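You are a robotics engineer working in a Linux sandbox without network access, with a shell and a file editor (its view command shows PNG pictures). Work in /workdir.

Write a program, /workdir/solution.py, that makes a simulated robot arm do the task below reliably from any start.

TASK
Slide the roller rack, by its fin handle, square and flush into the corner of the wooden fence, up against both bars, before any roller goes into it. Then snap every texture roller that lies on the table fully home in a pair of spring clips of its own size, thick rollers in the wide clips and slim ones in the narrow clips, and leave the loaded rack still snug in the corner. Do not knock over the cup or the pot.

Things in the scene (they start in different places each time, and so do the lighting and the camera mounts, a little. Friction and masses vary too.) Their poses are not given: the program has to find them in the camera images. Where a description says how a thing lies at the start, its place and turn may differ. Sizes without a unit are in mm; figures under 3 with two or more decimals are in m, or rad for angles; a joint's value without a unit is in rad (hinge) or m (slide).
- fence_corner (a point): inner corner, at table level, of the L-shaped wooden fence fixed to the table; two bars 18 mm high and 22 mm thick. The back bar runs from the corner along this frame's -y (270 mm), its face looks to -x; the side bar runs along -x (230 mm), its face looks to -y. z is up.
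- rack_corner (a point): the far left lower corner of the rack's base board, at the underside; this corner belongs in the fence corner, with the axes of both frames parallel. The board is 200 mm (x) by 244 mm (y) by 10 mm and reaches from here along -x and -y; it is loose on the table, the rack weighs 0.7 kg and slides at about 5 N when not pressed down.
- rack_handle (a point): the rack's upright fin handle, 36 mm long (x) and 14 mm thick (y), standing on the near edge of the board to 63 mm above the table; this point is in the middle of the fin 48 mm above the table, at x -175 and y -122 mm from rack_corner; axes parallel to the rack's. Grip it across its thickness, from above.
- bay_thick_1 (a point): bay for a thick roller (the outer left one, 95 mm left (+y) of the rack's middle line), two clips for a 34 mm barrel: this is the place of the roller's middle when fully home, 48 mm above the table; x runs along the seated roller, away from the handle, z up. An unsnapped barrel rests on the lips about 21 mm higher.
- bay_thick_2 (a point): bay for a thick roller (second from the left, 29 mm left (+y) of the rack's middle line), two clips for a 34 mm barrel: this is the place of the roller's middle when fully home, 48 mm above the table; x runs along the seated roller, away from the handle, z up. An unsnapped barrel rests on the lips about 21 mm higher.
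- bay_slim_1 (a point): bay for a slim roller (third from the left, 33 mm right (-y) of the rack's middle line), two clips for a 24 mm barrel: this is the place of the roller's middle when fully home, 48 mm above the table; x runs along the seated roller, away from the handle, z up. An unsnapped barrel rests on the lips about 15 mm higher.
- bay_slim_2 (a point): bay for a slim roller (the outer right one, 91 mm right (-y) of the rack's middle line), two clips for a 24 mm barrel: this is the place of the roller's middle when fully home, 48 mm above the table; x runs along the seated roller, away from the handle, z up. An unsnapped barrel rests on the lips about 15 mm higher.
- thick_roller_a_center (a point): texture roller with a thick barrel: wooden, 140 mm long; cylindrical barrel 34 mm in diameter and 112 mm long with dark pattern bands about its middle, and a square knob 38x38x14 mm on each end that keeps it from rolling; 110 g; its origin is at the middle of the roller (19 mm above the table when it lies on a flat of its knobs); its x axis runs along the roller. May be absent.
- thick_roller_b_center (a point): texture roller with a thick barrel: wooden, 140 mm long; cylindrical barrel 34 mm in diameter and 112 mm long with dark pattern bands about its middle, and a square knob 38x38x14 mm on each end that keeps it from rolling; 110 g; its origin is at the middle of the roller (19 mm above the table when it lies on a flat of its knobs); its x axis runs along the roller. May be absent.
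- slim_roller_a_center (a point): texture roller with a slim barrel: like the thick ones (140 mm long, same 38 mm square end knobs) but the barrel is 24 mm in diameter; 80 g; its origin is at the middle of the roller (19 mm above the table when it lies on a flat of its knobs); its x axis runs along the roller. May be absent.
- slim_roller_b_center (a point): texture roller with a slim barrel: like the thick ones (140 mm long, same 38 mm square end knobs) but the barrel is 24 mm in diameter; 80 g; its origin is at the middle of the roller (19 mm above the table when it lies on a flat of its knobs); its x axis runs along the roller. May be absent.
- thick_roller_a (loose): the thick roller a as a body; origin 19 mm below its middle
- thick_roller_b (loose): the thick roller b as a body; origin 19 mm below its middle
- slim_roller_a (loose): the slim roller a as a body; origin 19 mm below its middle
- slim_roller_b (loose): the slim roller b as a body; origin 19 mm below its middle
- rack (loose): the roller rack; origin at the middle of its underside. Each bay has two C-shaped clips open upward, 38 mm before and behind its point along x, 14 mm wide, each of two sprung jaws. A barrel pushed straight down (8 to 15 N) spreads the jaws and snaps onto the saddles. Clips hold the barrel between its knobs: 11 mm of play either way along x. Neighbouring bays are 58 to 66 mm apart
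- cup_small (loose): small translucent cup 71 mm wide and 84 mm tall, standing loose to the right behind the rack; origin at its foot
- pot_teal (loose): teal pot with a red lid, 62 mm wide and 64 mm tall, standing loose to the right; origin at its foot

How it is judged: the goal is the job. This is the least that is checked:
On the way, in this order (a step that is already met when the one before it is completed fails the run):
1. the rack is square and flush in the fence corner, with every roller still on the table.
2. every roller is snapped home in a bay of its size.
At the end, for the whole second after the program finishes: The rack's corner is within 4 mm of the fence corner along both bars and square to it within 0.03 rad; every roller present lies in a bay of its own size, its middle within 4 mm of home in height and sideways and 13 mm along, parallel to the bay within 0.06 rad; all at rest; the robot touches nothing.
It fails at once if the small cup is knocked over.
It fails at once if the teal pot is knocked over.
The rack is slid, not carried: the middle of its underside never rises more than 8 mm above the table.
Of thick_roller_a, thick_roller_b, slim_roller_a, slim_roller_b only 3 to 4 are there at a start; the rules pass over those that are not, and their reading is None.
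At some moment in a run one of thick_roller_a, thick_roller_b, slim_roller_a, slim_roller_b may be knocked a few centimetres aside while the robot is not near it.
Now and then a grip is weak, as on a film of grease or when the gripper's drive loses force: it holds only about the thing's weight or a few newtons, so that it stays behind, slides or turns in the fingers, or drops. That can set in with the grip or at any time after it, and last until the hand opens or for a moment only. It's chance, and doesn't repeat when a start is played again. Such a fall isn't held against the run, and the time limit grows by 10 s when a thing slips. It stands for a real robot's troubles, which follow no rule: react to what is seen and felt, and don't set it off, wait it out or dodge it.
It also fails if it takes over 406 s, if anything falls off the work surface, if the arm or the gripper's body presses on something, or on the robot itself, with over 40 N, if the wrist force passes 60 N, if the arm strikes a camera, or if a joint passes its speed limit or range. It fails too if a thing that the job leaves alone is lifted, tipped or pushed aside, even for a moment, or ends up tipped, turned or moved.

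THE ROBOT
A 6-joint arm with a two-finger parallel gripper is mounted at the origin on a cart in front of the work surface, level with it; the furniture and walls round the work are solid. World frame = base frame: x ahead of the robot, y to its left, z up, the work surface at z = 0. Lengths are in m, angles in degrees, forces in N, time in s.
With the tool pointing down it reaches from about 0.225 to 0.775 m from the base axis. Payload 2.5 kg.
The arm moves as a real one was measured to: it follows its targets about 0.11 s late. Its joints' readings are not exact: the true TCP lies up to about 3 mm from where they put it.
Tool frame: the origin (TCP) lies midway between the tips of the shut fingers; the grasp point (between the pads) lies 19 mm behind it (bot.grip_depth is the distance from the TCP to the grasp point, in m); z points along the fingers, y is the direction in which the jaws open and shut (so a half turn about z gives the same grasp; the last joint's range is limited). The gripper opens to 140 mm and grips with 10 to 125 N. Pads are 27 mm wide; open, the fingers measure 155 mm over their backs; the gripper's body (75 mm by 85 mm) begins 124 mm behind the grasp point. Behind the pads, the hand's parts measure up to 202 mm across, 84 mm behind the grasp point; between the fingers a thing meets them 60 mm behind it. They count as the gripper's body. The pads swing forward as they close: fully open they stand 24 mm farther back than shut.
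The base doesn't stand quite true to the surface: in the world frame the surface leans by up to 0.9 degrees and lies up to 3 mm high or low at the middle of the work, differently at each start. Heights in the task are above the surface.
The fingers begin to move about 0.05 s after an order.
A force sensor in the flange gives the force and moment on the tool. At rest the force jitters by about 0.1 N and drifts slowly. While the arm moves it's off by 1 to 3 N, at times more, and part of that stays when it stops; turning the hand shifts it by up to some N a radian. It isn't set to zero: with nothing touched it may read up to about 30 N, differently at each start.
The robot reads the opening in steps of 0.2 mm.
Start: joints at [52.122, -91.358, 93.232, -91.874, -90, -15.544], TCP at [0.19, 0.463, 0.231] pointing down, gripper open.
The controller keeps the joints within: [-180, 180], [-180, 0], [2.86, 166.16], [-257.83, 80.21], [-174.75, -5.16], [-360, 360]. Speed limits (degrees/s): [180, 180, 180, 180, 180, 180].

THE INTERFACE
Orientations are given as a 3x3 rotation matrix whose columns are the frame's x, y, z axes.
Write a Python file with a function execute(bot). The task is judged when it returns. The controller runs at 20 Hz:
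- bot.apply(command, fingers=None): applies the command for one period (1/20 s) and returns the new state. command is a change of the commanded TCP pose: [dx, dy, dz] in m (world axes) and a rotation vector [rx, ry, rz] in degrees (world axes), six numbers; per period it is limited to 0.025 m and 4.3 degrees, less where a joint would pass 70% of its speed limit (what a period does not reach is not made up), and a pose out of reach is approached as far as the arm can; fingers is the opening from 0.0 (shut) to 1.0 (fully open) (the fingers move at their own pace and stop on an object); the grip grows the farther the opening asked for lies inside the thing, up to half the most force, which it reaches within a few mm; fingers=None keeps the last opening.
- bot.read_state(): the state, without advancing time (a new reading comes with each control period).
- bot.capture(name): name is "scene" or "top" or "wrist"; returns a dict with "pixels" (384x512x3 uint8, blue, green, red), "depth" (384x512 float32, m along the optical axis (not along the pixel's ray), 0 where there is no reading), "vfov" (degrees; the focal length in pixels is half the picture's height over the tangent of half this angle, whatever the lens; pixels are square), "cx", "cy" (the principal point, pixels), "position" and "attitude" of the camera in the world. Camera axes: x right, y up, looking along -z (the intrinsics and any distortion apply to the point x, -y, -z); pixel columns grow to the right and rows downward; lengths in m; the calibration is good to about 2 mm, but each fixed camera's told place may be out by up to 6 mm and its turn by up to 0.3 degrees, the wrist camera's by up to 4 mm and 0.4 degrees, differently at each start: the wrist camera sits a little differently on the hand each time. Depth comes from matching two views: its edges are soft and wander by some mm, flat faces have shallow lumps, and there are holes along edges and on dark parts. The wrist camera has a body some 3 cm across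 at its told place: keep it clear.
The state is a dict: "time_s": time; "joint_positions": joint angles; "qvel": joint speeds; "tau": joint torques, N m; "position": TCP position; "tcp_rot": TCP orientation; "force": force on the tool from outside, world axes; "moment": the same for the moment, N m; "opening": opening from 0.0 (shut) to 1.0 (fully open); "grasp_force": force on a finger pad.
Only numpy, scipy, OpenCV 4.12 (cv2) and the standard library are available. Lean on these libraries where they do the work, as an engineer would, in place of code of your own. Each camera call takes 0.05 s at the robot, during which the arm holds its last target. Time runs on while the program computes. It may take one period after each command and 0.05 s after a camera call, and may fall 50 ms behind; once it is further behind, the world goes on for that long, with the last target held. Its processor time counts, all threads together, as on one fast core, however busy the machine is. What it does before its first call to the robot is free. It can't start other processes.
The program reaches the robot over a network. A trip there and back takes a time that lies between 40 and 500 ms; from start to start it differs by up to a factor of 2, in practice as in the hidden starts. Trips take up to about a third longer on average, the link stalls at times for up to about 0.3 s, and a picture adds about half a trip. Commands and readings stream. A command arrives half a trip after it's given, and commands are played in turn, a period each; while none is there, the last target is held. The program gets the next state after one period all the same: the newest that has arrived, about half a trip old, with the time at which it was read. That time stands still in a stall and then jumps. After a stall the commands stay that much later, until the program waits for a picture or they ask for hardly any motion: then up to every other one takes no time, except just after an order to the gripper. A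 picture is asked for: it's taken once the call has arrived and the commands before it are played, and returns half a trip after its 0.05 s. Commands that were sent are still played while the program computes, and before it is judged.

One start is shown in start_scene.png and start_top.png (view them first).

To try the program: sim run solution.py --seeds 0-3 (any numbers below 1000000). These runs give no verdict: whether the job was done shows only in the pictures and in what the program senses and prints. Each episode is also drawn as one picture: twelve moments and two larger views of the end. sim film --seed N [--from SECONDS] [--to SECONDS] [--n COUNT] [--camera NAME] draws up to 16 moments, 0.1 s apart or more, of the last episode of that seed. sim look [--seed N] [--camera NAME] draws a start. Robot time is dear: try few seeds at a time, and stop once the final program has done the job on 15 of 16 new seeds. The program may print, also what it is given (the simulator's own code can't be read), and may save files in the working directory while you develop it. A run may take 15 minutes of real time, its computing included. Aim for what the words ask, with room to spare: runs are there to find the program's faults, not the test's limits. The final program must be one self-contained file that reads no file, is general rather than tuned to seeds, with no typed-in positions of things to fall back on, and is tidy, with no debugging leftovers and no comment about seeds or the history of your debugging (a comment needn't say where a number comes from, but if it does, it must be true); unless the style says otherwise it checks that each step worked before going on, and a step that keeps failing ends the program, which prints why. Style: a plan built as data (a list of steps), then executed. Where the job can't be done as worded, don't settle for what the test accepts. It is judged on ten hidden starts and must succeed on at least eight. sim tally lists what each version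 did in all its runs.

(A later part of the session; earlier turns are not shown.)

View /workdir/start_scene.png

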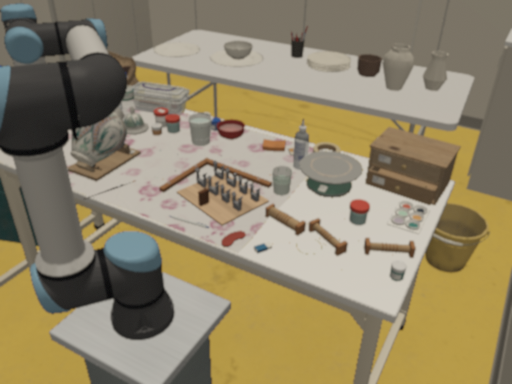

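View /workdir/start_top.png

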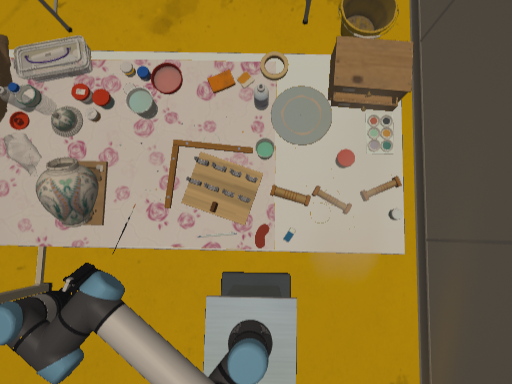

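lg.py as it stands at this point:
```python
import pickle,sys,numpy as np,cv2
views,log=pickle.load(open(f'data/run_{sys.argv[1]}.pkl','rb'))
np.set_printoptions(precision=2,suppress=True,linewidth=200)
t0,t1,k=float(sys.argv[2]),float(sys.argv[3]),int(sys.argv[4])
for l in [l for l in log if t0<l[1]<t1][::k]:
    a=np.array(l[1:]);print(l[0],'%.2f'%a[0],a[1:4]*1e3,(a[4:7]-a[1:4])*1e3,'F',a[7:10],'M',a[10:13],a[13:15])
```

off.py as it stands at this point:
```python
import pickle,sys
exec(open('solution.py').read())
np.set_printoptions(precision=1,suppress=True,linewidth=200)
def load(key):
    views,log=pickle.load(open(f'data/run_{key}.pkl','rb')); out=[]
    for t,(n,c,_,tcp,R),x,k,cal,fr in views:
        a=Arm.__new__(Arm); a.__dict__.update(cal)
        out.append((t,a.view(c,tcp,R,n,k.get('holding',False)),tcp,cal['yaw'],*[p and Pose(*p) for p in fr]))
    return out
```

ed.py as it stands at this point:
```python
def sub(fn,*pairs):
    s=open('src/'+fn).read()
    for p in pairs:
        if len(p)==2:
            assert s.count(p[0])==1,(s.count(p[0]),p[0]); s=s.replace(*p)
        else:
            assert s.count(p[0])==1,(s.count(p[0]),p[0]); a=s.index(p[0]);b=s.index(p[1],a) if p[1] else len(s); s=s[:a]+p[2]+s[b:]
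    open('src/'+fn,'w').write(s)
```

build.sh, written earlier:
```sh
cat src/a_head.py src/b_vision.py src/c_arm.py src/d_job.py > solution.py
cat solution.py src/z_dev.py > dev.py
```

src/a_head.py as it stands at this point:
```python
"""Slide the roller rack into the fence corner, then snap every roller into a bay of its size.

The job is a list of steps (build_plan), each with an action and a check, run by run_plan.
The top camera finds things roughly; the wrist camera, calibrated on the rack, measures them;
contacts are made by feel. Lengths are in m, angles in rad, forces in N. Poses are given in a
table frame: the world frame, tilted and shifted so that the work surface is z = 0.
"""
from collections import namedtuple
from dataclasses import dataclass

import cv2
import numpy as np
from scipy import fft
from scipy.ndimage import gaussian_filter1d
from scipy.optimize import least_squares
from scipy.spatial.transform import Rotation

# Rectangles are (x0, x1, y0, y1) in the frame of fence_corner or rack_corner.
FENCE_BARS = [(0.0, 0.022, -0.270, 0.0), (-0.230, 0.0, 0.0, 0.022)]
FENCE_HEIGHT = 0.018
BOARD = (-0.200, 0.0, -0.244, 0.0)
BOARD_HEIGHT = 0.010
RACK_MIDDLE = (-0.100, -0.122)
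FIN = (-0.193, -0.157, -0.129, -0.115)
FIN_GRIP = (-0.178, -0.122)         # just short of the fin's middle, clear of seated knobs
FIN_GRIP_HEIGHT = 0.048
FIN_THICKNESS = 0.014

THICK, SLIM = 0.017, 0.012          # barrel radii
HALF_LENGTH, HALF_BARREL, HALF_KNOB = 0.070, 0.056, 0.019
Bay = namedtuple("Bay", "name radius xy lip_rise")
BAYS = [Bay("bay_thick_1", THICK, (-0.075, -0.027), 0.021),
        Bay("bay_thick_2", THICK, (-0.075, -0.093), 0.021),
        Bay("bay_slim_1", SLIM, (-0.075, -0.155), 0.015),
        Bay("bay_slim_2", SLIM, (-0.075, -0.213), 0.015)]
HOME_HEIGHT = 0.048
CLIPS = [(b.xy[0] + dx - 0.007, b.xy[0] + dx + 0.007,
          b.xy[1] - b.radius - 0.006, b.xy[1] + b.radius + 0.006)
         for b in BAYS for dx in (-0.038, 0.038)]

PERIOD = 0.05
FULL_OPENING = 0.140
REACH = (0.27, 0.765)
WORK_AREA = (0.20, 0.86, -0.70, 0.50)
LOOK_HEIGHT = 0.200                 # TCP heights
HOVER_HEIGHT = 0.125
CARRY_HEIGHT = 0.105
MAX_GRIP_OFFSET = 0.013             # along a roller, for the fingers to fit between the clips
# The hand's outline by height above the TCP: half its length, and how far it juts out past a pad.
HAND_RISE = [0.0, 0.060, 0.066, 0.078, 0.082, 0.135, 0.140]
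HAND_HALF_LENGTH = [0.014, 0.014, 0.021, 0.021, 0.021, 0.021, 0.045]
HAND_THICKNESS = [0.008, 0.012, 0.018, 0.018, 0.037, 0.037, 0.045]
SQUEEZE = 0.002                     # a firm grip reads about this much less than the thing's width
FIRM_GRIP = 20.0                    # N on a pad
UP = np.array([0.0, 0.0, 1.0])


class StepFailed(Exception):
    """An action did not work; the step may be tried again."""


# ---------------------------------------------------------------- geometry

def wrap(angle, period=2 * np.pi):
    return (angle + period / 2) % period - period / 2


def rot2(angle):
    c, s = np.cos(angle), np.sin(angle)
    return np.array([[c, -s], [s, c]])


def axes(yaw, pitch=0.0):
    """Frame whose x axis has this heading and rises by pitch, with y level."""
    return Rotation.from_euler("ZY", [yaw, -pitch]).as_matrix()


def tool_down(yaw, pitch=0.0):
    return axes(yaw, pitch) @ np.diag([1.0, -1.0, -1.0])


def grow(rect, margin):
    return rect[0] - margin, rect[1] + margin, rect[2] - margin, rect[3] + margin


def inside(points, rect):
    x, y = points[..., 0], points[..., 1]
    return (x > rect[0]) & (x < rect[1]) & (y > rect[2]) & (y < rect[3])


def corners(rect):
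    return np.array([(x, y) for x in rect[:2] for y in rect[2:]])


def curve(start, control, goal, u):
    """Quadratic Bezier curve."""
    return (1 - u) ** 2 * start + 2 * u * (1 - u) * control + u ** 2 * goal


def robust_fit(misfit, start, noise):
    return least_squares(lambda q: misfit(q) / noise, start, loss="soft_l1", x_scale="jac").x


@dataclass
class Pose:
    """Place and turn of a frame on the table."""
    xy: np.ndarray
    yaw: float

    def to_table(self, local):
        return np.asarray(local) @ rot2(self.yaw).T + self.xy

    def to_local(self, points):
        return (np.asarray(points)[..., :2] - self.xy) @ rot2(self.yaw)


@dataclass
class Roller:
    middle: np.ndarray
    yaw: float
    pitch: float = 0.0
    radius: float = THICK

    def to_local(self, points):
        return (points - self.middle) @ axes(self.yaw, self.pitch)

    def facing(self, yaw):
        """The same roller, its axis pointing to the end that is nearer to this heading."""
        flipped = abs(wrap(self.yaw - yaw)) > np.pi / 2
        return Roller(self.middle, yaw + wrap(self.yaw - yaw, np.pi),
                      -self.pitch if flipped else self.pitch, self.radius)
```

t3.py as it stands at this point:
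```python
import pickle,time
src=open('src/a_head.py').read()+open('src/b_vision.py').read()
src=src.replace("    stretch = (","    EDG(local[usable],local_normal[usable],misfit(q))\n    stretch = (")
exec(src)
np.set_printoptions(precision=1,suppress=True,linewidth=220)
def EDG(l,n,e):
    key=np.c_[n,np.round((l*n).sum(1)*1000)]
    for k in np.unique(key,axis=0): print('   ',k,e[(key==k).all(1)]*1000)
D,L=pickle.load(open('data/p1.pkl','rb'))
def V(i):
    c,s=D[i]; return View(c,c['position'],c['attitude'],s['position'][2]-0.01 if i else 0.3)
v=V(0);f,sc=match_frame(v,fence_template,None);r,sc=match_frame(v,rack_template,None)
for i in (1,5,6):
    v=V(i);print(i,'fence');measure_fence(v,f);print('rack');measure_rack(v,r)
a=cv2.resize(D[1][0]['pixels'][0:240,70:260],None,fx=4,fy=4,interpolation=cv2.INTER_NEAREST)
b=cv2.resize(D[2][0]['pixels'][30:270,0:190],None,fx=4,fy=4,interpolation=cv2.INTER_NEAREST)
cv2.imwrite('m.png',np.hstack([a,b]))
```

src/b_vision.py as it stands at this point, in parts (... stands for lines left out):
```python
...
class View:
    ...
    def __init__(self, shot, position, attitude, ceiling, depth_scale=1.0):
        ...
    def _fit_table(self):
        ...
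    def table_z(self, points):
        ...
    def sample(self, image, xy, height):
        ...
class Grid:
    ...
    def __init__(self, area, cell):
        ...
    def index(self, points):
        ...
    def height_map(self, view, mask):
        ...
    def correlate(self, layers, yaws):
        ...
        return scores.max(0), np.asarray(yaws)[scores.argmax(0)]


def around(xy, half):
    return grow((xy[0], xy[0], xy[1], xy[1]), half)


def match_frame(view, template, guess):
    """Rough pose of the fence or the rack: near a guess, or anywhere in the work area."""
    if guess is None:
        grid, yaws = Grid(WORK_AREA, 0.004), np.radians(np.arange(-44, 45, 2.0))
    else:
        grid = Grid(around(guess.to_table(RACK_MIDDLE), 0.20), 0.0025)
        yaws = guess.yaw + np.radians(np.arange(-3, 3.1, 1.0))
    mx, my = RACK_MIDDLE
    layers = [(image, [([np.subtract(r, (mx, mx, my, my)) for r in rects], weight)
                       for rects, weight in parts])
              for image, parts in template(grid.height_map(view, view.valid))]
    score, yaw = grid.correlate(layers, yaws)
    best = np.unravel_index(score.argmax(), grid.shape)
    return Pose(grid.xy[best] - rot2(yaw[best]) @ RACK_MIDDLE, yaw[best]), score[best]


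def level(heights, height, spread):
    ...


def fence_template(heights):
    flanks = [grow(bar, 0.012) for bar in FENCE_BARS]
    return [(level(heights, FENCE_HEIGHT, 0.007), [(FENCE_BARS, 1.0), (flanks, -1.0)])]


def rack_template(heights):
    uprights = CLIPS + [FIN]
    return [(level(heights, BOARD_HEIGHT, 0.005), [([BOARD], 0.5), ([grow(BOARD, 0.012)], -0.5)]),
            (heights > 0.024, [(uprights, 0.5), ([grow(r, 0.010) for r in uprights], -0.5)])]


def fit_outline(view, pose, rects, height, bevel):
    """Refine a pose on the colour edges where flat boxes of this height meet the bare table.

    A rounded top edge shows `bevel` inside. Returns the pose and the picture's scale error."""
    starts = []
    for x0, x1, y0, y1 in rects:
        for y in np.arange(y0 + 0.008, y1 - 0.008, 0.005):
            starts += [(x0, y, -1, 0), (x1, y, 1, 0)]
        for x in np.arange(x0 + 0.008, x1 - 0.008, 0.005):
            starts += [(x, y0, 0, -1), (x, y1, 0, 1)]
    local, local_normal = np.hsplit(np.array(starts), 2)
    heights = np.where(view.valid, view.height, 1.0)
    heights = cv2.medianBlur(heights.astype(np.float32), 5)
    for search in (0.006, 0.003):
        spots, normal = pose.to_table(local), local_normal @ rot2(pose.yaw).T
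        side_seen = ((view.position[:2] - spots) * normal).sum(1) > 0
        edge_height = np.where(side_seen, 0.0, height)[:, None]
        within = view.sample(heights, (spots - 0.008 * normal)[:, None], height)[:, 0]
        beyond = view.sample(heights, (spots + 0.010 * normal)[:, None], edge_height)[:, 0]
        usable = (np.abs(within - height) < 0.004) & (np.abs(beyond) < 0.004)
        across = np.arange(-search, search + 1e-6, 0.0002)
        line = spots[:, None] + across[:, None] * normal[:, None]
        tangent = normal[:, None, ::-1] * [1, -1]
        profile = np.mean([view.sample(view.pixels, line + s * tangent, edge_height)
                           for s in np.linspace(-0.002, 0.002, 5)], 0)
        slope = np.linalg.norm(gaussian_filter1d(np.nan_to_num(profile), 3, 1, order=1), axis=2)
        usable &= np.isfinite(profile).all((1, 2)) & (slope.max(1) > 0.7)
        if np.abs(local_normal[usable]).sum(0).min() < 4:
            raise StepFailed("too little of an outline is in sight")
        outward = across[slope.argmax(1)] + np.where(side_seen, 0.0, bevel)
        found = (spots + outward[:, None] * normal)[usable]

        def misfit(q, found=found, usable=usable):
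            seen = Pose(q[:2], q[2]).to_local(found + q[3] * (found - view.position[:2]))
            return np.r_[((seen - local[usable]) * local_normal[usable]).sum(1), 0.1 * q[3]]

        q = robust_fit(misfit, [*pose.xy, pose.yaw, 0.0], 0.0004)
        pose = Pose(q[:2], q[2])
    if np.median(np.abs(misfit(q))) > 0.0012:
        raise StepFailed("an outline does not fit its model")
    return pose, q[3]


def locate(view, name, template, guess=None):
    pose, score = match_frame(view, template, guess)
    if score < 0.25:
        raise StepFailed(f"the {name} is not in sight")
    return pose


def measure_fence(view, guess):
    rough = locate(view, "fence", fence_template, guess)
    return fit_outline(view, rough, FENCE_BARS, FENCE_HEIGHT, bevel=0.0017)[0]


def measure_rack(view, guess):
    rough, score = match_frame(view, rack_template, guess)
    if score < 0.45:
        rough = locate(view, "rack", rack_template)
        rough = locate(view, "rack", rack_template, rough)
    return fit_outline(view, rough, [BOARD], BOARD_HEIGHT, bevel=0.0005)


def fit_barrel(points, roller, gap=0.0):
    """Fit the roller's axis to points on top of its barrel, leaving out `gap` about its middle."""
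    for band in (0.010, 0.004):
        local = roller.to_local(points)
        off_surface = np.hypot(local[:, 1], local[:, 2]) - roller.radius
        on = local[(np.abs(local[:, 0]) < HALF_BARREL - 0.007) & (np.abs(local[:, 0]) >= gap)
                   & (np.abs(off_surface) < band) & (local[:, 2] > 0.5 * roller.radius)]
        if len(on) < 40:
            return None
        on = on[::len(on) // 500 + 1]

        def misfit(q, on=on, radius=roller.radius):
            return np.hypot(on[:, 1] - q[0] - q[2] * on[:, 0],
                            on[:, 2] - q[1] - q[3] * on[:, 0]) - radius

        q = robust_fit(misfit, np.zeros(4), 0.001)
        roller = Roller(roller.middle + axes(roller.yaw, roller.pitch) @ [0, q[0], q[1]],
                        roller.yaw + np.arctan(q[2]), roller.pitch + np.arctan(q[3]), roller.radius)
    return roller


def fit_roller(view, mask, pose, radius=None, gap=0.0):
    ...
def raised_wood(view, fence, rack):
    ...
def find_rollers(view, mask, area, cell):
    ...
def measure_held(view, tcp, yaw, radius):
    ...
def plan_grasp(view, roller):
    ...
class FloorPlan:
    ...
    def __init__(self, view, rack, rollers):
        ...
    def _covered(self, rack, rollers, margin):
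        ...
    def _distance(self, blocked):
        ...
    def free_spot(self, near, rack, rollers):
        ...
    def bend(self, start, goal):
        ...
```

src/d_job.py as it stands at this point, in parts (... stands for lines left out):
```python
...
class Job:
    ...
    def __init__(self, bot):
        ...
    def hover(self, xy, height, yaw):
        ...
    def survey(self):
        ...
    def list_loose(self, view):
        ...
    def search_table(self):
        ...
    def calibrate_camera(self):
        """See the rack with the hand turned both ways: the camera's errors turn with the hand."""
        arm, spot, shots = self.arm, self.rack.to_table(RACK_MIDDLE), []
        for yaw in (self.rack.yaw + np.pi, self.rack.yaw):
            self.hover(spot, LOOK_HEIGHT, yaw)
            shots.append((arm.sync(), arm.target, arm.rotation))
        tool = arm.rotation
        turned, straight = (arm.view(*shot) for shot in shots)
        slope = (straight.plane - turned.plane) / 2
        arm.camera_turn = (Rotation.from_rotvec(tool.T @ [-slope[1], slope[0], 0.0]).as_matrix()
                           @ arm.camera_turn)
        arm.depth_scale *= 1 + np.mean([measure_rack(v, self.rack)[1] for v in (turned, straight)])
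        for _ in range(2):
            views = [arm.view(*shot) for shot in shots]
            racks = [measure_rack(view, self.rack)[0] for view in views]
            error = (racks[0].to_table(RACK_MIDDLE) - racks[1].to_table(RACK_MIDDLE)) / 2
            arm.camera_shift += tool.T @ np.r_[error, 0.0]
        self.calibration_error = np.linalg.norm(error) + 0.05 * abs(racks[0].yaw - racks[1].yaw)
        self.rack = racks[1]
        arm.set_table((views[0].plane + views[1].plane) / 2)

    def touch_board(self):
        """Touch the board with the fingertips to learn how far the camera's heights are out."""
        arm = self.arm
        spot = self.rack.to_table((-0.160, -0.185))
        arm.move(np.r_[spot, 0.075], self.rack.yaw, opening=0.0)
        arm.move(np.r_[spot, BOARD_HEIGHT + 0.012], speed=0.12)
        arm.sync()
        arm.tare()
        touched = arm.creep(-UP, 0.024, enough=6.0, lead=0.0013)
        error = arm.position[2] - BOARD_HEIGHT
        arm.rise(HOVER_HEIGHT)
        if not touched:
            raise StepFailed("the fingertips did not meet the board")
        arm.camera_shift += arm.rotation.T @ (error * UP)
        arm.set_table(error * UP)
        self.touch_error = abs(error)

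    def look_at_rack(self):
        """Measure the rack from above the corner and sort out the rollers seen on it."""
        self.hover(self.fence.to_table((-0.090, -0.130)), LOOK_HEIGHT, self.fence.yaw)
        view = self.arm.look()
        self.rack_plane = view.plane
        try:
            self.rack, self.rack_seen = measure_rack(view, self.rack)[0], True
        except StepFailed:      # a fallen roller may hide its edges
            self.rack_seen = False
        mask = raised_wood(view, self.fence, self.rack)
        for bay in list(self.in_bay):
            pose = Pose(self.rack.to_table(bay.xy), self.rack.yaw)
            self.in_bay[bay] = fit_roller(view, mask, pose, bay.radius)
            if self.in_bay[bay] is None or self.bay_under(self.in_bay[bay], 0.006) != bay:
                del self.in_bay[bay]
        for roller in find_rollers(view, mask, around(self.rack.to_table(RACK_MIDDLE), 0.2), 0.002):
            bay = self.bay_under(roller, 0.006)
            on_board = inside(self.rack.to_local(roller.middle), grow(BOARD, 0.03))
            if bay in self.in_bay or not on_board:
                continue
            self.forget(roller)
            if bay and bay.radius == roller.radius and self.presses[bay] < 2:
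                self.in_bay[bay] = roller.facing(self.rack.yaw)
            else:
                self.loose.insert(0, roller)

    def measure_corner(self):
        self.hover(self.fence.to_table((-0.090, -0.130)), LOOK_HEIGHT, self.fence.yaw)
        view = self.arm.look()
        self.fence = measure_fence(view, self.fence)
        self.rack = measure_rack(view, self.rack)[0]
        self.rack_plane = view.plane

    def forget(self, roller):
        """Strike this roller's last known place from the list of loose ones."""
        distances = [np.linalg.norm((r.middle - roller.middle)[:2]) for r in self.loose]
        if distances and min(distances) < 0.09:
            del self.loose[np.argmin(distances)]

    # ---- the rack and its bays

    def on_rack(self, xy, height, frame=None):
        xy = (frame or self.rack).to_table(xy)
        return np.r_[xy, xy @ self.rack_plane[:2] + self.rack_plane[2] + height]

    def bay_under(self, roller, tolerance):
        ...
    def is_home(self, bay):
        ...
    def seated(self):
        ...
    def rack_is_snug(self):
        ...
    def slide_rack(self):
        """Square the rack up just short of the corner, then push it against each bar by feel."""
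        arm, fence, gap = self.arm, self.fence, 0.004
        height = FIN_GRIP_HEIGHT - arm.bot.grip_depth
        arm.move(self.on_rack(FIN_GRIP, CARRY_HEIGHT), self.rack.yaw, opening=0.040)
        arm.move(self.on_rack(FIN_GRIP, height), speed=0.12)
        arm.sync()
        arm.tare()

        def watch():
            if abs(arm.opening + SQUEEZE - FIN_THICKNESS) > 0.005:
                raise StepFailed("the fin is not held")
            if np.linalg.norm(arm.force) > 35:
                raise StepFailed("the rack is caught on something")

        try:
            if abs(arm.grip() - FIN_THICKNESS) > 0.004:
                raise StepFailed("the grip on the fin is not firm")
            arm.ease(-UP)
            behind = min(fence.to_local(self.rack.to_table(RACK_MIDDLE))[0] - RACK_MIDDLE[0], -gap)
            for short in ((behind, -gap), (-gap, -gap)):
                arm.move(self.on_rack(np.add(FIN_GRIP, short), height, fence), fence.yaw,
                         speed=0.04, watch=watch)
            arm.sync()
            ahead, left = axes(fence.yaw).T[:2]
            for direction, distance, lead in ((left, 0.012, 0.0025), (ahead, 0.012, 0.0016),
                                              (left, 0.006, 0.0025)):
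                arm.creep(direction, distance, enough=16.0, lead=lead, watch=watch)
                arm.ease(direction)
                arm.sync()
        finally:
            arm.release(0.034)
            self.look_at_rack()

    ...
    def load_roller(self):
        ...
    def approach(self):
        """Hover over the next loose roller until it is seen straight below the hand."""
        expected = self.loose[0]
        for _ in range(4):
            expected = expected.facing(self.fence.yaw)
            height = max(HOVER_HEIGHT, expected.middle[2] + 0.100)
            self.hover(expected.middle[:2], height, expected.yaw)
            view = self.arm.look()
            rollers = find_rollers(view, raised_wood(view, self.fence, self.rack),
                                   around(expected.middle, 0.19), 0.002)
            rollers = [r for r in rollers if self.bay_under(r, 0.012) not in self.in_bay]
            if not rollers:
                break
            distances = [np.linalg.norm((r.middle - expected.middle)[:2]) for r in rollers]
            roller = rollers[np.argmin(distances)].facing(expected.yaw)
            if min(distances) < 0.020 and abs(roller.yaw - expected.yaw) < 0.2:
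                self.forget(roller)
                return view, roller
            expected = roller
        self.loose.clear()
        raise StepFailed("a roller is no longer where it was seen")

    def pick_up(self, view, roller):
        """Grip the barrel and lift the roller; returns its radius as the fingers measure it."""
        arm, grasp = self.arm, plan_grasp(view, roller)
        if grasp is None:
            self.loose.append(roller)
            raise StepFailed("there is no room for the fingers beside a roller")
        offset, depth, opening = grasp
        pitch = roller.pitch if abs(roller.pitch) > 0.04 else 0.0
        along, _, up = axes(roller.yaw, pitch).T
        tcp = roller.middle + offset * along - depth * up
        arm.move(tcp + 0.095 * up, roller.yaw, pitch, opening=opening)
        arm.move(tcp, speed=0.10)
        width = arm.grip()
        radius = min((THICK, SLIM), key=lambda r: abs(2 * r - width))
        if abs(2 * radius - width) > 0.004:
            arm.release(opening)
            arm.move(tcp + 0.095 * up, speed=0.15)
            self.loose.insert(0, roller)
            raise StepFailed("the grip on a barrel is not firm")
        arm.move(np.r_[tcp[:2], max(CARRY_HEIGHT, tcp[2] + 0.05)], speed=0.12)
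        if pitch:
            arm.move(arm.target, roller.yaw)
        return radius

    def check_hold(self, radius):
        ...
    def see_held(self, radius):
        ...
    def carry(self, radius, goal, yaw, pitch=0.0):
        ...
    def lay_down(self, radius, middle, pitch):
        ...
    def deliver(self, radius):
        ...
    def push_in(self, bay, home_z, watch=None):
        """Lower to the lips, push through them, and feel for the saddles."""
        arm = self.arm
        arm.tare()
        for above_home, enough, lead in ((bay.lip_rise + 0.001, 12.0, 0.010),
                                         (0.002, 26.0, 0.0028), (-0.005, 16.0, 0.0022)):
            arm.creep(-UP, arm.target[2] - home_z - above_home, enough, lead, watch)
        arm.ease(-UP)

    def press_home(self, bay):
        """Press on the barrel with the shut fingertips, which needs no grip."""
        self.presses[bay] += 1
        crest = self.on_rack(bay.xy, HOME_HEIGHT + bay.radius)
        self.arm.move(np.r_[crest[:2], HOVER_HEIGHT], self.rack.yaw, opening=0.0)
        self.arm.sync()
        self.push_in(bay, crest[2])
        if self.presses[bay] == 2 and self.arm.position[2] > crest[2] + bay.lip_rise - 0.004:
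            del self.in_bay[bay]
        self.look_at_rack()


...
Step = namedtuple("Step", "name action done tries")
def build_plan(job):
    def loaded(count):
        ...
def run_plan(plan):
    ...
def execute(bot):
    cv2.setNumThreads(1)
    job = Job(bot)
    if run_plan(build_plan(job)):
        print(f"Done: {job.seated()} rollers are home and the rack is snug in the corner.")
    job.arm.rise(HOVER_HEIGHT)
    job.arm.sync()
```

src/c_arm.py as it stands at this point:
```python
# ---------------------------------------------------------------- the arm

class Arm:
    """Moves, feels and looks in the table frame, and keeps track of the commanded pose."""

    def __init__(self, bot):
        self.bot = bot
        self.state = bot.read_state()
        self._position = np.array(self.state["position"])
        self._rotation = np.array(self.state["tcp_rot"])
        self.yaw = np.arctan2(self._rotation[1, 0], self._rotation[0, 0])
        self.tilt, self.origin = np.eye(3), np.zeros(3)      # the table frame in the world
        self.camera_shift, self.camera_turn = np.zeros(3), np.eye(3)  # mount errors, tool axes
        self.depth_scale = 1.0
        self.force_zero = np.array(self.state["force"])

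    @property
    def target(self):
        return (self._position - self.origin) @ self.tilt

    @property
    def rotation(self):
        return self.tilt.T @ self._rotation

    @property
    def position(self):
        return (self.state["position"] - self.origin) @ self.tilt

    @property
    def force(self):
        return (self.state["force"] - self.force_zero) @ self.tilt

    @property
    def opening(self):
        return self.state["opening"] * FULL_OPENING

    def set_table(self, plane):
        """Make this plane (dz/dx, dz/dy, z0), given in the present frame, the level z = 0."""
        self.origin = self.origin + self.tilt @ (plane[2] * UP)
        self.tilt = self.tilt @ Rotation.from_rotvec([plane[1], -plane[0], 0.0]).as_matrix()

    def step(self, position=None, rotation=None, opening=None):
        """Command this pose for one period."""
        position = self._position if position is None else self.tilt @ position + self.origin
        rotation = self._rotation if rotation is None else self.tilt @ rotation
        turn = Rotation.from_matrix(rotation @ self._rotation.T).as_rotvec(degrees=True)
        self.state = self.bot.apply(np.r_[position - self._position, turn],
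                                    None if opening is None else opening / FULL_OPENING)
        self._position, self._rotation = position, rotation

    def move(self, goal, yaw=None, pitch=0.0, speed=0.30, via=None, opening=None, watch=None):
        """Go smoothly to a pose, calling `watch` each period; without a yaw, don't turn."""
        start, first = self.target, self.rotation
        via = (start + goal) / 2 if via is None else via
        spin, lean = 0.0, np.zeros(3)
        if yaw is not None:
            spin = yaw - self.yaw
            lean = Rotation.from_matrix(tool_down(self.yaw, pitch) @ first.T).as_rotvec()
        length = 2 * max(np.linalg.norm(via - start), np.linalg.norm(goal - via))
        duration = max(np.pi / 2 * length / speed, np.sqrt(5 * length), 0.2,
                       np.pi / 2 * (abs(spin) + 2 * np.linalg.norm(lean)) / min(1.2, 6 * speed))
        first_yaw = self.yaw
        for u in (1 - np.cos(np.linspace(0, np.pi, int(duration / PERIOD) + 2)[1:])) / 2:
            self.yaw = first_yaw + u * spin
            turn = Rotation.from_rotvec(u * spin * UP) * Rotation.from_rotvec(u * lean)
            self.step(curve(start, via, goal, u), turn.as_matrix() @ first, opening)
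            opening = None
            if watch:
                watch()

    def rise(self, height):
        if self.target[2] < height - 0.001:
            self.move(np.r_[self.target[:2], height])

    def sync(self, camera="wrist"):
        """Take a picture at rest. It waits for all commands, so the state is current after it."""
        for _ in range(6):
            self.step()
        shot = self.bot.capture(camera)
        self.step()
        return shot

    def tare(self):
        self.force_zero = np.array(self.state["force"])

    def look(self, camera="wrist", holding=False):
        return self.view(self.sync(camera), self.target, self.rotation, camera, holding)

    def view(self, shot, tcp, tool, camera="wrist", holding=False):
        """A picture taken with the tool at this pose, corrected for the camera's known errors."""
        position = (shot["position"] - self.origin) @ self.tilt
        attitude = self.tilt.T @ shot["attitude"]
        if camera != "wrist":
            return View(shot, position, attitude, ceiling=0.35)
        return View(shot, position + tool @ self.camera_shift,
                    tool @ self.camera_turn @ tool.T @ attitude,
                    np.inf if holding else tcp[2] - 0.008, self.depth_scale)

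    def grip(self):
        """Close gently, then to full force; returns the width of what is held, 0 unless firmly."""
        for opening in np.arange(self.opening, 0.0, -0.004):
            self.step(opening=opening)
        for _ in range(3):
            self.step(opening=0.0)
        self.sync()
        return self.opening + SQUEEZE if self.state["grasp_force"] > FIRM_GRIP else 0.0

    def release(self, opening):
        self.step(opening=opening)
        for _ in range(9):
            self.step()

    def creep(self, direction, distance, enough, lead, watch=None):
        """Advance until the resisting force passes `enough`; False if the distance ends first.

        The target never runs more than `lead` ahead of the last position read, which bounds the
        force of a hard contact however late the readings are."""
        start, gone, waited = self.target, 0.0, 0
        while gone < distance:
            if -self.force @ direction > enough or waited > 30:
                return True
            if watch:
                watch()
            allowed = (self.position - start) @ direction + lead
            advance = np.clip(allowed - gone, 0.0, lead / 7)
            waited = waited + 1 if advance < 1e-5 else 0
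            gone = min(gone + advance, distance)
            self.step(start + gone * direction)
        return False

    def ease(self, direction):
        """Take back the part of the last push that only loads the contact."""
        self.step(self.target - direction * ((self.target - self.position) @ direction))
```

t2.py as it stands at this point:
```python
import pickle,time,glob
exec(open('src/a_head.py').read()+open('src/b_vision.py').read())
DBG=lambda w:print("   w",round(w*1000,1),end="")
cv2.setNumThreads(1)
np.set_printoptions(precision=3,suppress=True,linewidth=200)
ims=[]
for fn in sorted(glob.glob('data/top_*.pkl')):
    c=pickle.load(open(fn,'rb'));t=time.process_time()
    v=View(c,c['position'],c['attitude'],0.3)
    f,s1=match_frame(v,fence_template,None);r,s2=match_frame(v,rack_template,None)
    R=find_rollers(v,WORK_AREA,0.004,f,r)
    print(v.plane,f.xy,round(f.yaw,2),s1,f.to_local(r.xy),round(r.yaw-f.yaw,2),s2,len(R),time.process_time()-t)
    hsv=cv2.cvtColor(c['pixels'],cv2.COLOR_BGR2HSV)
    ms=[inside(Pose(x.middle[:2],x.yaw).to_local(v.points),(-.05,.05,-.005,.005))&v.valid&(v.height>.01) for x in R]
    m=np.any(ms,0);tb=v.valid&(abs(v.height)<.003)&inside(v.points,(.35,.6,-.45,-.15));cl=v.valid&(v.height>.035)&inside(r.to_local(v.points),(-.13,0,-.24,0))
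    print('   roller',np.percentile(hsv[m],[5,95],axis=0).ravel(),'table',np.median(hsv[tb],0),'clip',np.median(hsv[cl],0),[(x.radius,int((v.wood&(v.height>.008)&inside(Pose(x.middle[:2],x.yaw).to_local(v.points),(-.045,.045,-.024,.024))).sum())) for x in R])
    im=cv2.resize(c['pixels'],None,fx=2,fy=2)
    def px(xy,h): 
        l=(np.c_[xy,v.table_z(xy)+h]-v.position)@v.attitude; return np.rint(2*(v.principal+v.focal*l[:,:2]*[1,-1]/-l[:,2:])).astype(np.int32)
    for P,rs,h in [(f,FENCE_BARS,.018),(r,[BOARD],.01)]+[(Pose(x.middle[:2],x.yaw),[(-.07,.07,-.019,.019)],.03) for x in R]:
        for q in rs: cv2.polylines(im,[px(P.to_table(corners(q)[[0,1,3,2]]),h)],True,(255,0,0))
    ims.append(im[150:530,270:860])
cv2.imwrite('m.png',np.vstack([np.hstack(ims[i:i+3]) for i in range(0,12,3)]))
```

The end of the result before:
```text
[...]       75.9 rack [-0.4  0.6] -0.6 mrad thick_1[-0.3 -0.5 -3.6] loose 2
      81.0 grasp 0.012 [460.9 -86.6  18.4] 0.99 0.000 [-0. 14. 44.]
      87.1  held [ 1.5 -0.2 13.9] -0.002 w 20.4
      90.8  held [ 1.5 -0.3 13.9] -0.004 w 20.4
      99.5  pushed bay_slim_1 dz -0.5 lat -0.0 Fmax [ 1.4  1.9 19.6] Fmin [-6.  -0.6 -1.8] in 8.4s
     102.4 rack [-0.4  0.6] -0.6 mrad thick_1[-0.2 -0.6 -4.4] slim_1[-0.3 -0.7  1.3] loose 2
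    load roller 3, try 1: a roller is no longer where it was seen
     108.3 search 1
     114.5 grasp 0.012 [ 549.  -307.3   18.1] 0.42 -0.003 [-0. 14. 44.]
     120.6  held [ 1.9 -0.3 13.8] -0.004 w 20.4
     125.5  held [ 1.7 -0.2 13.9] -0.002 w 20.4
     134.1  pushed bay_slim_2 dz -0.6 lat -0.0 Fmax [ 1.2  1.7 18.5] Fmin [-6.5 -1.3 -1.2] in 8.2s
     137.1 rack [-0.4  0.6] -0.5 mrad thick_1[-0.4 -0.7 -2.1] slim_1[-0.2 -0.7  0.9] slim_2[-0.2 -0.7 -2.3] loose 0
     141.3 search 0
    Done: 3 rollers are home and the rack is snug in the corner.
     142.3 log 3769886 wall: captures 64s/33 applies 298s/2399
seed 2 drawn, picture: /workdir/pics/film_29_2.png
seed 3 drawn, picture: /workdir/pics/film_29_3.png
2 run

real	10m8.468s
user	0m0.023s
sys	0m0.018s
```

```bash
cd /workdir; python3 lg.py 3786650 119.5 141 12 | cut -c1-200; python3 - <<'E'
from off import *
V=load(3786650)
for t,v,tcp,yaw,f,r in V[2:]:
    if abs(tcp[2]-.2)<.001:
        print(t,match_frame(v,rack_template,r)[1],end=' ')
        try: rr,sc=fit_outline(v,r,[BOARD],.01,.0005);print(f.to_local(rr.xy)*1e3,(rr.yaw-f.yaw)*1e3)
        except StepFailed as e: print(e)
E
```

View /workdir/pics/film_29_2.png

```text
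pick_up 119.51 [ 469.08 -123.51    4.13] [-0.   -0.   21.53] F [ 2.65  0.82 -0.38] M [ 0.12  0.17 -0.05] [43.99  0.  ]
pick_up 120.22 [ 469.08 -123.51    4.13] [ 0. -0.  0.] F [3.13 0.97 1.2 ] M [ 0.11  0.16 -0.06] [24.24  0.07]
pick_up 121.69 [ 469.08 -123.51   29.35] [  0.11  -0.06 -25.11] F [2.65 1.09 1.94] M [ 0.09  0.1  -0.05] [22.41 24.73]
pick_up 122.33 [ 469.08 -123.51   93.2 ] [ -0.23   0.12 -63.64] F [ 3.15  1.1  -1.81] M [ 0.13  0.18 -0.05] [22.41 24.59]
look 123.75 [ 469.08 -123.51  105.  ] [-0.07  0.04 -0.08] F [ 3.41  1.   -0.6 ] M [ 0.13  0.18 -0.06] [22.41 24.59]
carry 124.39 [ 470.43 -109.66  105.  ] [ -1.41 -13.72  -0.09] F [ 3.43  0.88 -0.91] M [ 0.13  0.17 -0.05] [22.41 24.59]
carry 124.98 [483.69 -59.17 105.01] [-13.03 -48.73  -0.08] F [ 1.9   0.21 -0.85] M [ 0.12  0.17 -0.05] [22.41 24.59]
carry 125.54 [521.06  26.03 105.02] [-40.57 -94.64  -0.08] F [ 1.25  0.   -0.56] M [ 0.1   0.16 -0.06] [22.41 24.59]
carry 126.11 [570.1  115.24 105.02] [ -58.94 -109.56   -0.04] F [ 0.83 -1.58 -0.81] M [ 0.21  0.07 -0.06] [22.41 24.59]
carry 126.78 [595.97 158.28 105.02] [-30.07 -50.32  -0.04] F [ 1.6   0.54 -1.7 ] M [ 0.26 -0.05 -0.03] [22.41 24.59]
 128.12 [595.47 158.65 105.02] [ 0.58 -0.1  -0.1 ] F [ 0.46 -0.17 -0.03] M [ 0.21 -0.06 -0.03] [22.41 24.59]
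push_in 128.86 [595.4  158.66  94.91] [ 0.1  -0.    9.24] F [-0.48  0.33  0.11] M [ 0.22 -0.07 -0.03] [22.41 24.59]
push_in 129.39 [595.4  158.66  84.86] [-0.09 -0.01  9.89] F [-0.31 -0.17 -0.13] M [ 0.22 -0.06 -0.03] [22.41 24.59]
push_in 130.02 [595.4  158.66  76.23] [-0.12 -0.01  8.58] F [ 0.17  0.63 -0.33] M [ 0.22 -0.07 -0.04] [22.41 24.59]
push_in 130.62 [595.4  158.66  67.48] [-0.13 -0.    8.2 ] F [ 0.53  0.42 -0.99] M [ 0.22 -0.06 -0.02] [22.41 24.59]
push_in 131.15 [595.4  158.66  61.52] [-0.06 -0.    7.61] F [ 0.28  0.81 -0.56] M [ 0.22 -0.06 -0.03] [22.41 24.59]
push_in 131.78 [595.4  158.66  53.69] [-0.06 -0.    9.03] F [ 0.4   0.47 -0.  ] M [ 0.22 -0.07 -0.02] [22.41 24.59]
push_in 132.45 [595.4  158.66  49.98] [-0.08 -0.    3.63] F [-0.47  0.49 -0.13] M [ 0.22 -0.07 -0.04] [22.41 24.59]
push_in 133.03 [595.4  158.66  47.12] [-0.09  0.02  2.77] F [-0.21  0.66 -0.32] M [ 0.26 -0.07 -0.03] [22.41 24.6 ]
push_in 133.61 [595.4  158.66  45.03] [0.19 0.18 2.45] F [0.02 2.17 3.48] M [ 0.56 -0.1  -0.02] [22.41 25.26]
push_in 134.24 [595.4  158.66  44.31] [0.24 0.16 1.59] F [0.32 1.28 3.73] M [ 0.55 -0.12 -0.02] [22.41 26.11]
push_in 134.82 [595.4  158.66  41.97] [0.24 0.17 2.54] F [1.05 1.29 3.66] M [ 0.55 -0.1  -0.01] [22.58 24.79]
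push_in 135.45 [595.4  158.66  39.53] [0.22 0.17 2.63] F [0.8  1.65 3.7 ] M [ 0.56 -0.1  -0.01] [22.58 24.73]
push_in 136.06 [595.4  158.66  37.06] [0.21 0.17 2.68] F [0.3  2.27 3.63] M [ 0.56 -0.11 -0.02] [22.74 24.73]
push_in 136.58 [595.4  158.66  35.98] [0.27 0.17 1.6 ] F [-0.15  1.9   4.82] M [ 0.56 -0.04 -0.02] [21.08 64.96]
push_in 137.21 [595.4  158.66  34.78] [0.38 0.17 1.87] F [0.2  1.8  5.71] M [ 0.53 -0.04 -0.02] [21.08 65.07]
push_in 137.76 [595.4  158.66  33.51] [0.45 0.16 1.98] F [0.38 2.08 6.38] M [ 0.52 -0.11 -0.02] [21.08 65.15]
push_in 138.38 [595.4  158.66  31.89] [0.43 0.15 2.18] F [0.41 2.01 5.36] M [ 0.53 -0.15 -0.01] [21.08 65.14]
push_in 139.00 [595.4  158.66  30.29] [0.33 0.16 2.06] F [0.28 1.72 3.83] M [ 0.55 -0.22 -0.02] [21.08 65.12]
ease 139.66 [595.4  158.66  28.98] [0.2  0.17 1.65] F [0.16 1.46 2.45] M [ 0.58 -0.21 -0.03] [21.08 65.05]
look_at_rack 140.20 [595.4  158.66  32.06] [-0.13  0.13 -2.59] F [ 0.81  0.81 -6.46] M [ 0.41 -0.25 -0.04] [21.08 64.12]
look_at_rack 140.86 [595.4  158.66 123.82] [ -0.1   -0.01 -92.8 ] F [-0.56  0.43  0.36] M [ 0.21 -0.06 -0.03] [36.02  0.  ]
46.1 0.24312629 too little of an outline is in sight
79.6917 0.53053355 [-0.3  0.2] 1.5384727799528097
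113.5833 0.43634352 [-0.3  0.2] 1.4618899080332537
142.7833 0.3506945 [-0.1 -0.5] -4.311394223513121
156.7167 0.35223585 [-0.1 -0.5] -4.2800040526359275
187.6833 0.27157497 [-0.  -0.9] -5.110179659279762
208.3583 0.2775696 [-0.4  0.3] 0.9752633917901044
```

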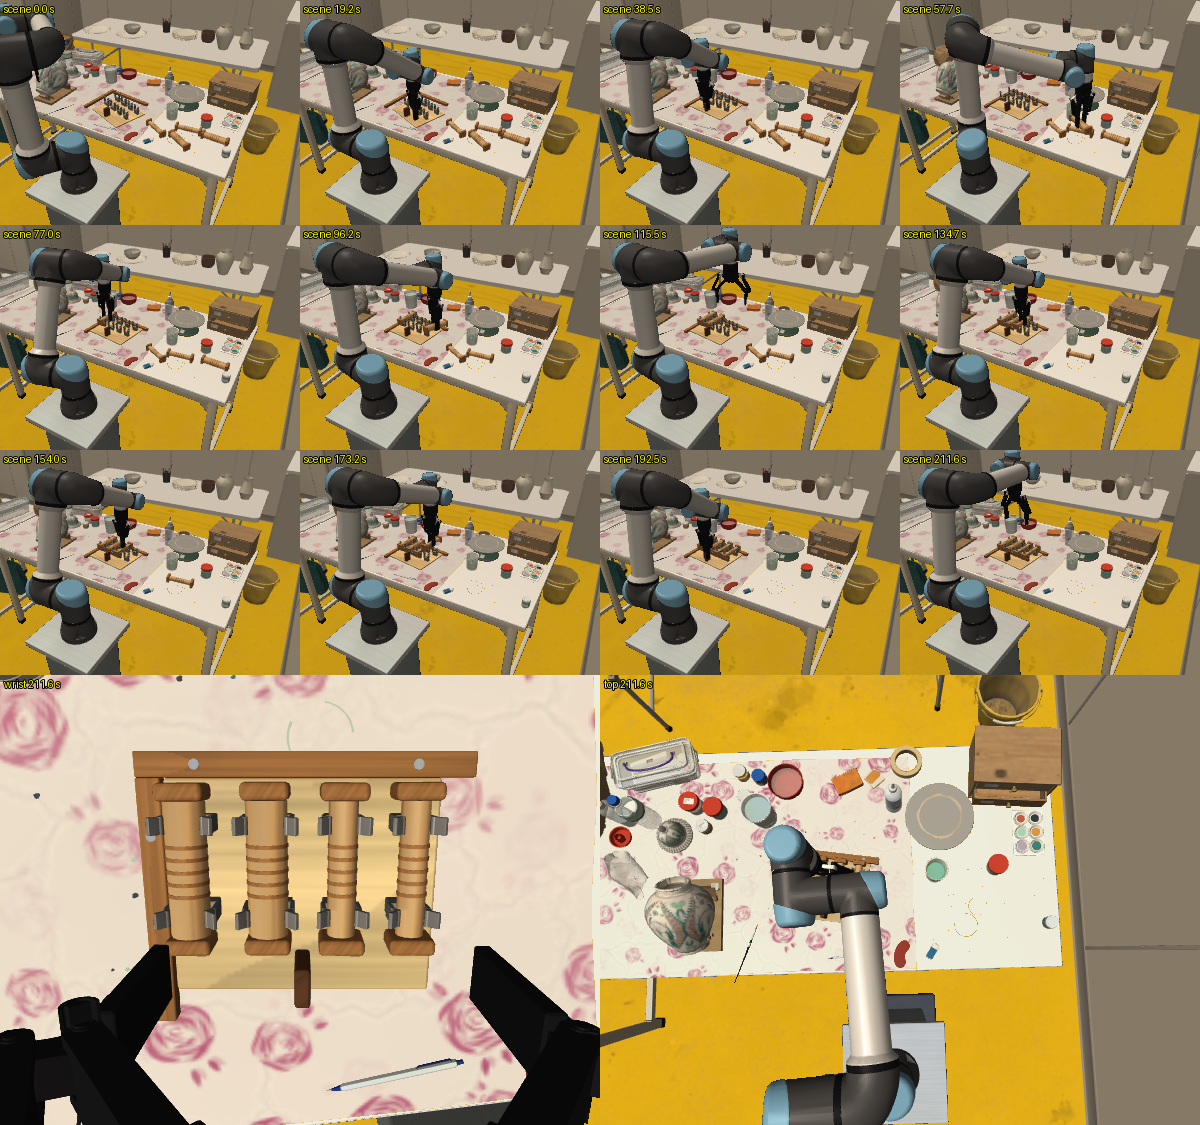

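```bash
cd /workdir; python3 - <<'E'
from ed import sub
sub('a_head.py',("FIRM_GRIP = 20.0 ","FIRM_GRIP = 40.0 "))
sub('b_vision.py',
("def match_frame(","    mx, my = RACK_MIDDLE",'''def match_frame(view, template, guess=None):
    """Rough pose and score of the fence or the rack: near a guess, or anywhere in the work area."""
    if guess is None:
        grid, yaws = Grid(WORK_AREA, 0.004), np.radians(np.arange(-44, 45, 2.0))
    else:
        grid = Grid(around(guess.to_table(RACK_MIDDLE), 0.20), 0.0025)
        yaws = guess.yaw + np.radians(np.arange(-3, 3.1, 1.0))
'''),
("def rack_template(","def fit_outline",'''def rack_template(heights):
    """Uses only what looks the same whether or not there are rollers in the bays."""
    uprights = CLIPS + [FIN]
    strip = (BOARD[0], FIN[1], BOARD[2], BOARD[3])
    lanes = [(-0.100, -0.050, y - 0.006, y + 0.006)
             for y in ((a.xy[1] - a.radius + b.xy[1] + b.radius) / 2 for a, b in zip(BAYS, BAYS[1:]))]
    rim = [(BOARD[0] - 0.012, BOARD[0], BOARD[2], BOARD[3]),
           (BOARD[0], BOARD[1], BOARD[2] - 0.012, BOARD[2]),
           (BOARD[0], BOARD[1], BOARD[3], BOARD[3] + 0.012)]
    return [(level(heights, BOARD_HEIGHT, 0.005), [([strip] + lanes, 0.5), (rim, -0.5)]),
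            (heights > 0.024, [(uprights, 0.5), ([strip] + lanes, -0.5)])]


'''),
("def locate(","def fit_barrel",'''def locate(view, name, template, guess=None):
    pose, score = match_frame(view, template, guess)
    if score < 0.25:
        raise StepFailed(f"the {name} is not in sight")
    return pose


def measure_fence(view, guess):
    rough = locate(view, "fence", fence_template, guess)
    return fit_outline(view, rough, FENCE_BARS, FENCE_HEIGHT, bevel=0.0017)[0]


def measure_rack(view):
    rough = locate(view, "rack", rack_template, locate(view, "rack", rack_template))
    return fit_outline(view, rough, [BOARD], BOARD_HEIGHT, bevel=0.0005)


'''))
s=open('src/d_job.py').read().replace("measure_rack(view, self.rack)","measure_rack(view)").replace("measure_rack(v, self.rack)","measure_rack(v)");open('src/d_job.py','w').write(s)
sub('c_arm.py',
("        length = 2 * max(","            self.yaw = first_yaw",'''        path = curve(start, via, goal, np.linspace(0, 1, 65)[:, None])
        along = np.r_[0, np.cumsum(np.linalg.norm(np.diff(path, axis=0), axis=1))]
        cruise = max(along[-1] / speed,
                     (abs(spin) + 2 * np.linalg.norm(lean)) / min(MAX_TURN_RATE, 6 * speed))
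        ramp = min(0.45, 0.15 + 2 * cruise)
        ticks = np.arange(PERIOD / 2, max(cruise, ramp) + ramp, PERIOD)
        rates = np.minimum(np.minimum(ticks, ticks[::-1]), ramp)
        first_yaw = self.yaw
        for u in np.cumsum(rates) / rates.sum():
'''),
("            self.step(curve(start, via, goal, u), turn.as_matrix() @ first, opening)\n",
 "            position = np.array([np.interp(u * along[-1], along, x) for x in path.T])\n            self.step(position, turn.as_matrix() @ first, opening)\n"),
("    def sync(","    def view(",'''    def wait(self, condition, seconds=2.5):
        """Hold still until a reading meets the condition; False if none does in time."""
        for _ in range(int(seconds / PERIOD)):
            if condition():
                return True
            self.step()
        return False

    def settle(self):
        """Wait until the readings show the arm at rest on its target."""
        return self.wait(lambda: np.linalg.norm(self.position - self.target) < 0.001
                         and np.abs(self.state["qvel"]).max() < 0.5)

    def tare(self):
        self.force_zero = np.array(self.state["force"])

    def shoot(self, camera="wrist"):
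        """Take a picture at rest. It waits for all commands, so the state is current after it."""
        for _ in range(6):
            self.step()
        shot = self.bot.capture(camera)
        self.step()
        if not self.settle():   # out of reach: go on from where the arm did get to
            self._position = np.array(self.state["position"])
            self._rotation = np.array(self.state["tcp_rot"])
        return shot

    def look(self, camera="wrist", holding=False):
        return self.view(self.shoot(camera), self.target, self.rotation, camera, holding)

'''),
("    def grip(","    def release",'''    def grip(self):
        """Close gently, then to full force; returns the width of what is held, 0 unless firmly."""
        def firm():
            return self.state["grasp_force"] > FIRM_GRIP

        for opening in np.r_[np.arange(self.ordered_opening, 0.0, -0.004), 0.0]:
            self.step(opening=opening)
        self.wait(firm, 1.8)
        for _ in range(3):
            self.step()
        return self.opening + SQUEEZE if firm() else 0.0

'''),
("        self._position, self._rotation = position, rotation\n","        self._position, self._rotation = position, rotation\n        if opening is not None:\n            self.ordered_opening = opening\n"),
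("        self.force_zero = np.array(self.state[\"force\"])\n\n    @property\n    def target","        self.force_zero = np.array(self.state[\"force\"])\n        self.ordered_opening = self.opening\n\n    @property\n    def target"),
)
sub('a_head.py',("REACH = ","MAX_TURN_RATE = 1.15\nREACH = "))
sub('d_job.py',
("shots.append((arm.sync(),","shots.append((arm.shoot(),"),
("speed=0.12)\n        arm.sync()\n        arm.tare()\n        touched","speed=0.12)\n        arm.settle()\n        arm.tare()\n        touched"),
("speed=0.12)\n        arm.sync()\n        arm.tare()\n\n","speed=0.12)\n        arm.settle()\n        arm.tare()\n\n"),
("            arm.sync()\n            ahead","            arm.settle()\n            ahead"),
("                arm.creep(direction, distance, enough=16.0, lead=lead, watch=watch)\n                arm.ease(direction)\n                arm.sync()\n",
 "                if arm.creep(direction, distance, enough=16.0, lead=lead, watch=watch):\n                    arm.ease(direction)\n"),
("lean)\n        arm.sync()\n        arm.tare()","lean)\n        arm.settle()\n        arm.tare()"),
("        self.arm.sync()\n        self.push_in","        self.arm.settle()\n        self.push_in"),
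("    job.arm.sync()\n","    job.arm.settle()\n"),
("        arm.move(tcp, speed=0.10)\n","        arm.move(tcp, speed=0.10)\n        arm.settle()\n"),
("    def forget(","    # ---- the rack and",'''    def forget(self, roller, within):
        """Strike this roller's last known place from the list of loose ones."""
        distances = [np.linalg.norm((r.middle - roller.middle)[:2]) for r in self.loose]
        if distances and min(distances) < within:
            del self.loose[np.argmin(distances)]

'''),
("            self.forget(roller)\n            if bay and","            self.forget(roller, within=0.12)\n            if bay and"),
("self.forget(roller)\n                return","self.forget(roller, within=0.25)\n                return"),
("        for above_home, enough, lead in ((bay","\n    def press_home",'''        for above_home, enough, lead in ((bay.lip_rise + 0.001, 12.0, 0.010),
                                         (0.002, 26.0, 0.0030), (-0.005, 16.0, 0.0022)):
            stopped = arm.creep(-UP, arm.target[2] - home_z - above_home, enough, lead, watch)
        if stopped:
            arm.ease(-UP)
'''))
E
sh build.sh; python3 - <<'E'
from off import *
import glob,time
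for key in (4129828,3786650,3769886):
    V=load(key)
    for t,v,tcp,yaw,f,r in V[1:]:
        if abs(tcp[2]-.2)<.001:
            t0=time.time();a,s1=match_frame(v,rack_template);b,s2=match_frame(v,rack_template,a)
            rr,sc=measure_rack(v);print(t,'%.2f %.2f'%(s1,s2),rr.to_local(b.xy)*1e3,f.to_local(rr.xy)*1e3,'%.1f'%((rr.yaw-f.yaw)*1e3),'%.2f'%(time.time()-t0))
for fn in sorted(glob.glob('data/top_*.pkl')):
    c=pickle.load(open(fn,'rb'));v=View(c,c['position'],c['attitude'],0.3)
    f,s1=match_frame(v,fence_template,None);r,s2=match_frame(v,rack_template,None);print(f.to_local(r.xy)*1e3,round(r.yaw-f.yaw,2),s2)
E
```

```text
21.9 0.74 0.74 [-0.  -1.1] [-41.3 -81.2] -48.2 0.56
52.3917 0.84 0.85 [-1.4 -0.7] [0.7 0.9] -0.2 0.31
96.55 0.85 0.86 [-1.4 -0.7] [0.7 0.9] -0.0 0.32
133.125 0.84 0.84 [-3.1 -0.4] [-0.1  1. ] 1.2 0.32
174.6167 0.79 0.81 [-4.  -0.5] [0.8 1. ] -0.3 0.31
192.1417 0.82 0.83 [-4.1 -0.4] [0.9 1. ] -0.7 0.31
229.975 0.80 0.81 [-1.8 -2.4] [0.7 1.2] 0.5 0.32
23.05 0.78 0.80 [-0.3 -0.9] [-25.7 -81.7] -189.6 0.32
46.1 0.82 0.84 [-1.1 -1.4] [-0.6  0.3] 2.1 0.30
79.6917 0.85 0.85 [-1.5 -0.4] [-0.3  0.2] 1.6 0.32
113.5833 0.82 0.83 [-1.5 -0.4] [-0.3  0.2] 1.5 0.32
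142.7833 0.81 0.82 [-4.2  0.1] [-0.2 -0.6] -4.2 0.42
156.7167 0.82 0.83 [-4.1 -1. ] [-0.1 -0.5] -4.3 0.33
187.6833 0.81 0.81 [-3.5 -2.7] [-0.  -0.8] -5.0 0.33
208.3583 0.81 0.81 [-1.6 -3.7] [-0.5  0.5] 2.1 0.34
22.3 0.80 0.80 [ 1.1 -2.1] [-49.8 -43.9] 64.8 0.34
43.425 0.85 0.85 [-1.   0.4] [-0.4  0.6] -0.6 0.38
75.9417 0.84 0.84 [-1.1  0.4] [-0.4  0.6] -0.5 0.32
102.375 0.83 0.82 [-3.5  0.2] [-0.4  0.5] -0.9 0.33
137.0833 0.81 0.81 [ 1.1 -6.1] [-0.6  0.8] 0.6 0.33
[-17.4 -87. ] -0.24 0.52623415
[-25.1 -59.5] -0.1 0.5763788
[ -32.9 -101.8] -0.21 0.5460615
[-31.  -77.4] -0.21 0.5103445
[-34.2 -61.5] -0.21 0.5478625
[-32.7 -94.2] -0.1 0.62198
[-50.3 -73.7] -0.03 0.5604293
[-41.5 -73.9] 0.0 0.5271576
[-26.5 -85.7] -0.14 0.59775734
[-59.5 -75.4] 0.03 0.55332434
[-62.3 -74.3] 0.14 0.60118264
[-45.2 -50.8] 0.03 0.5421115
```

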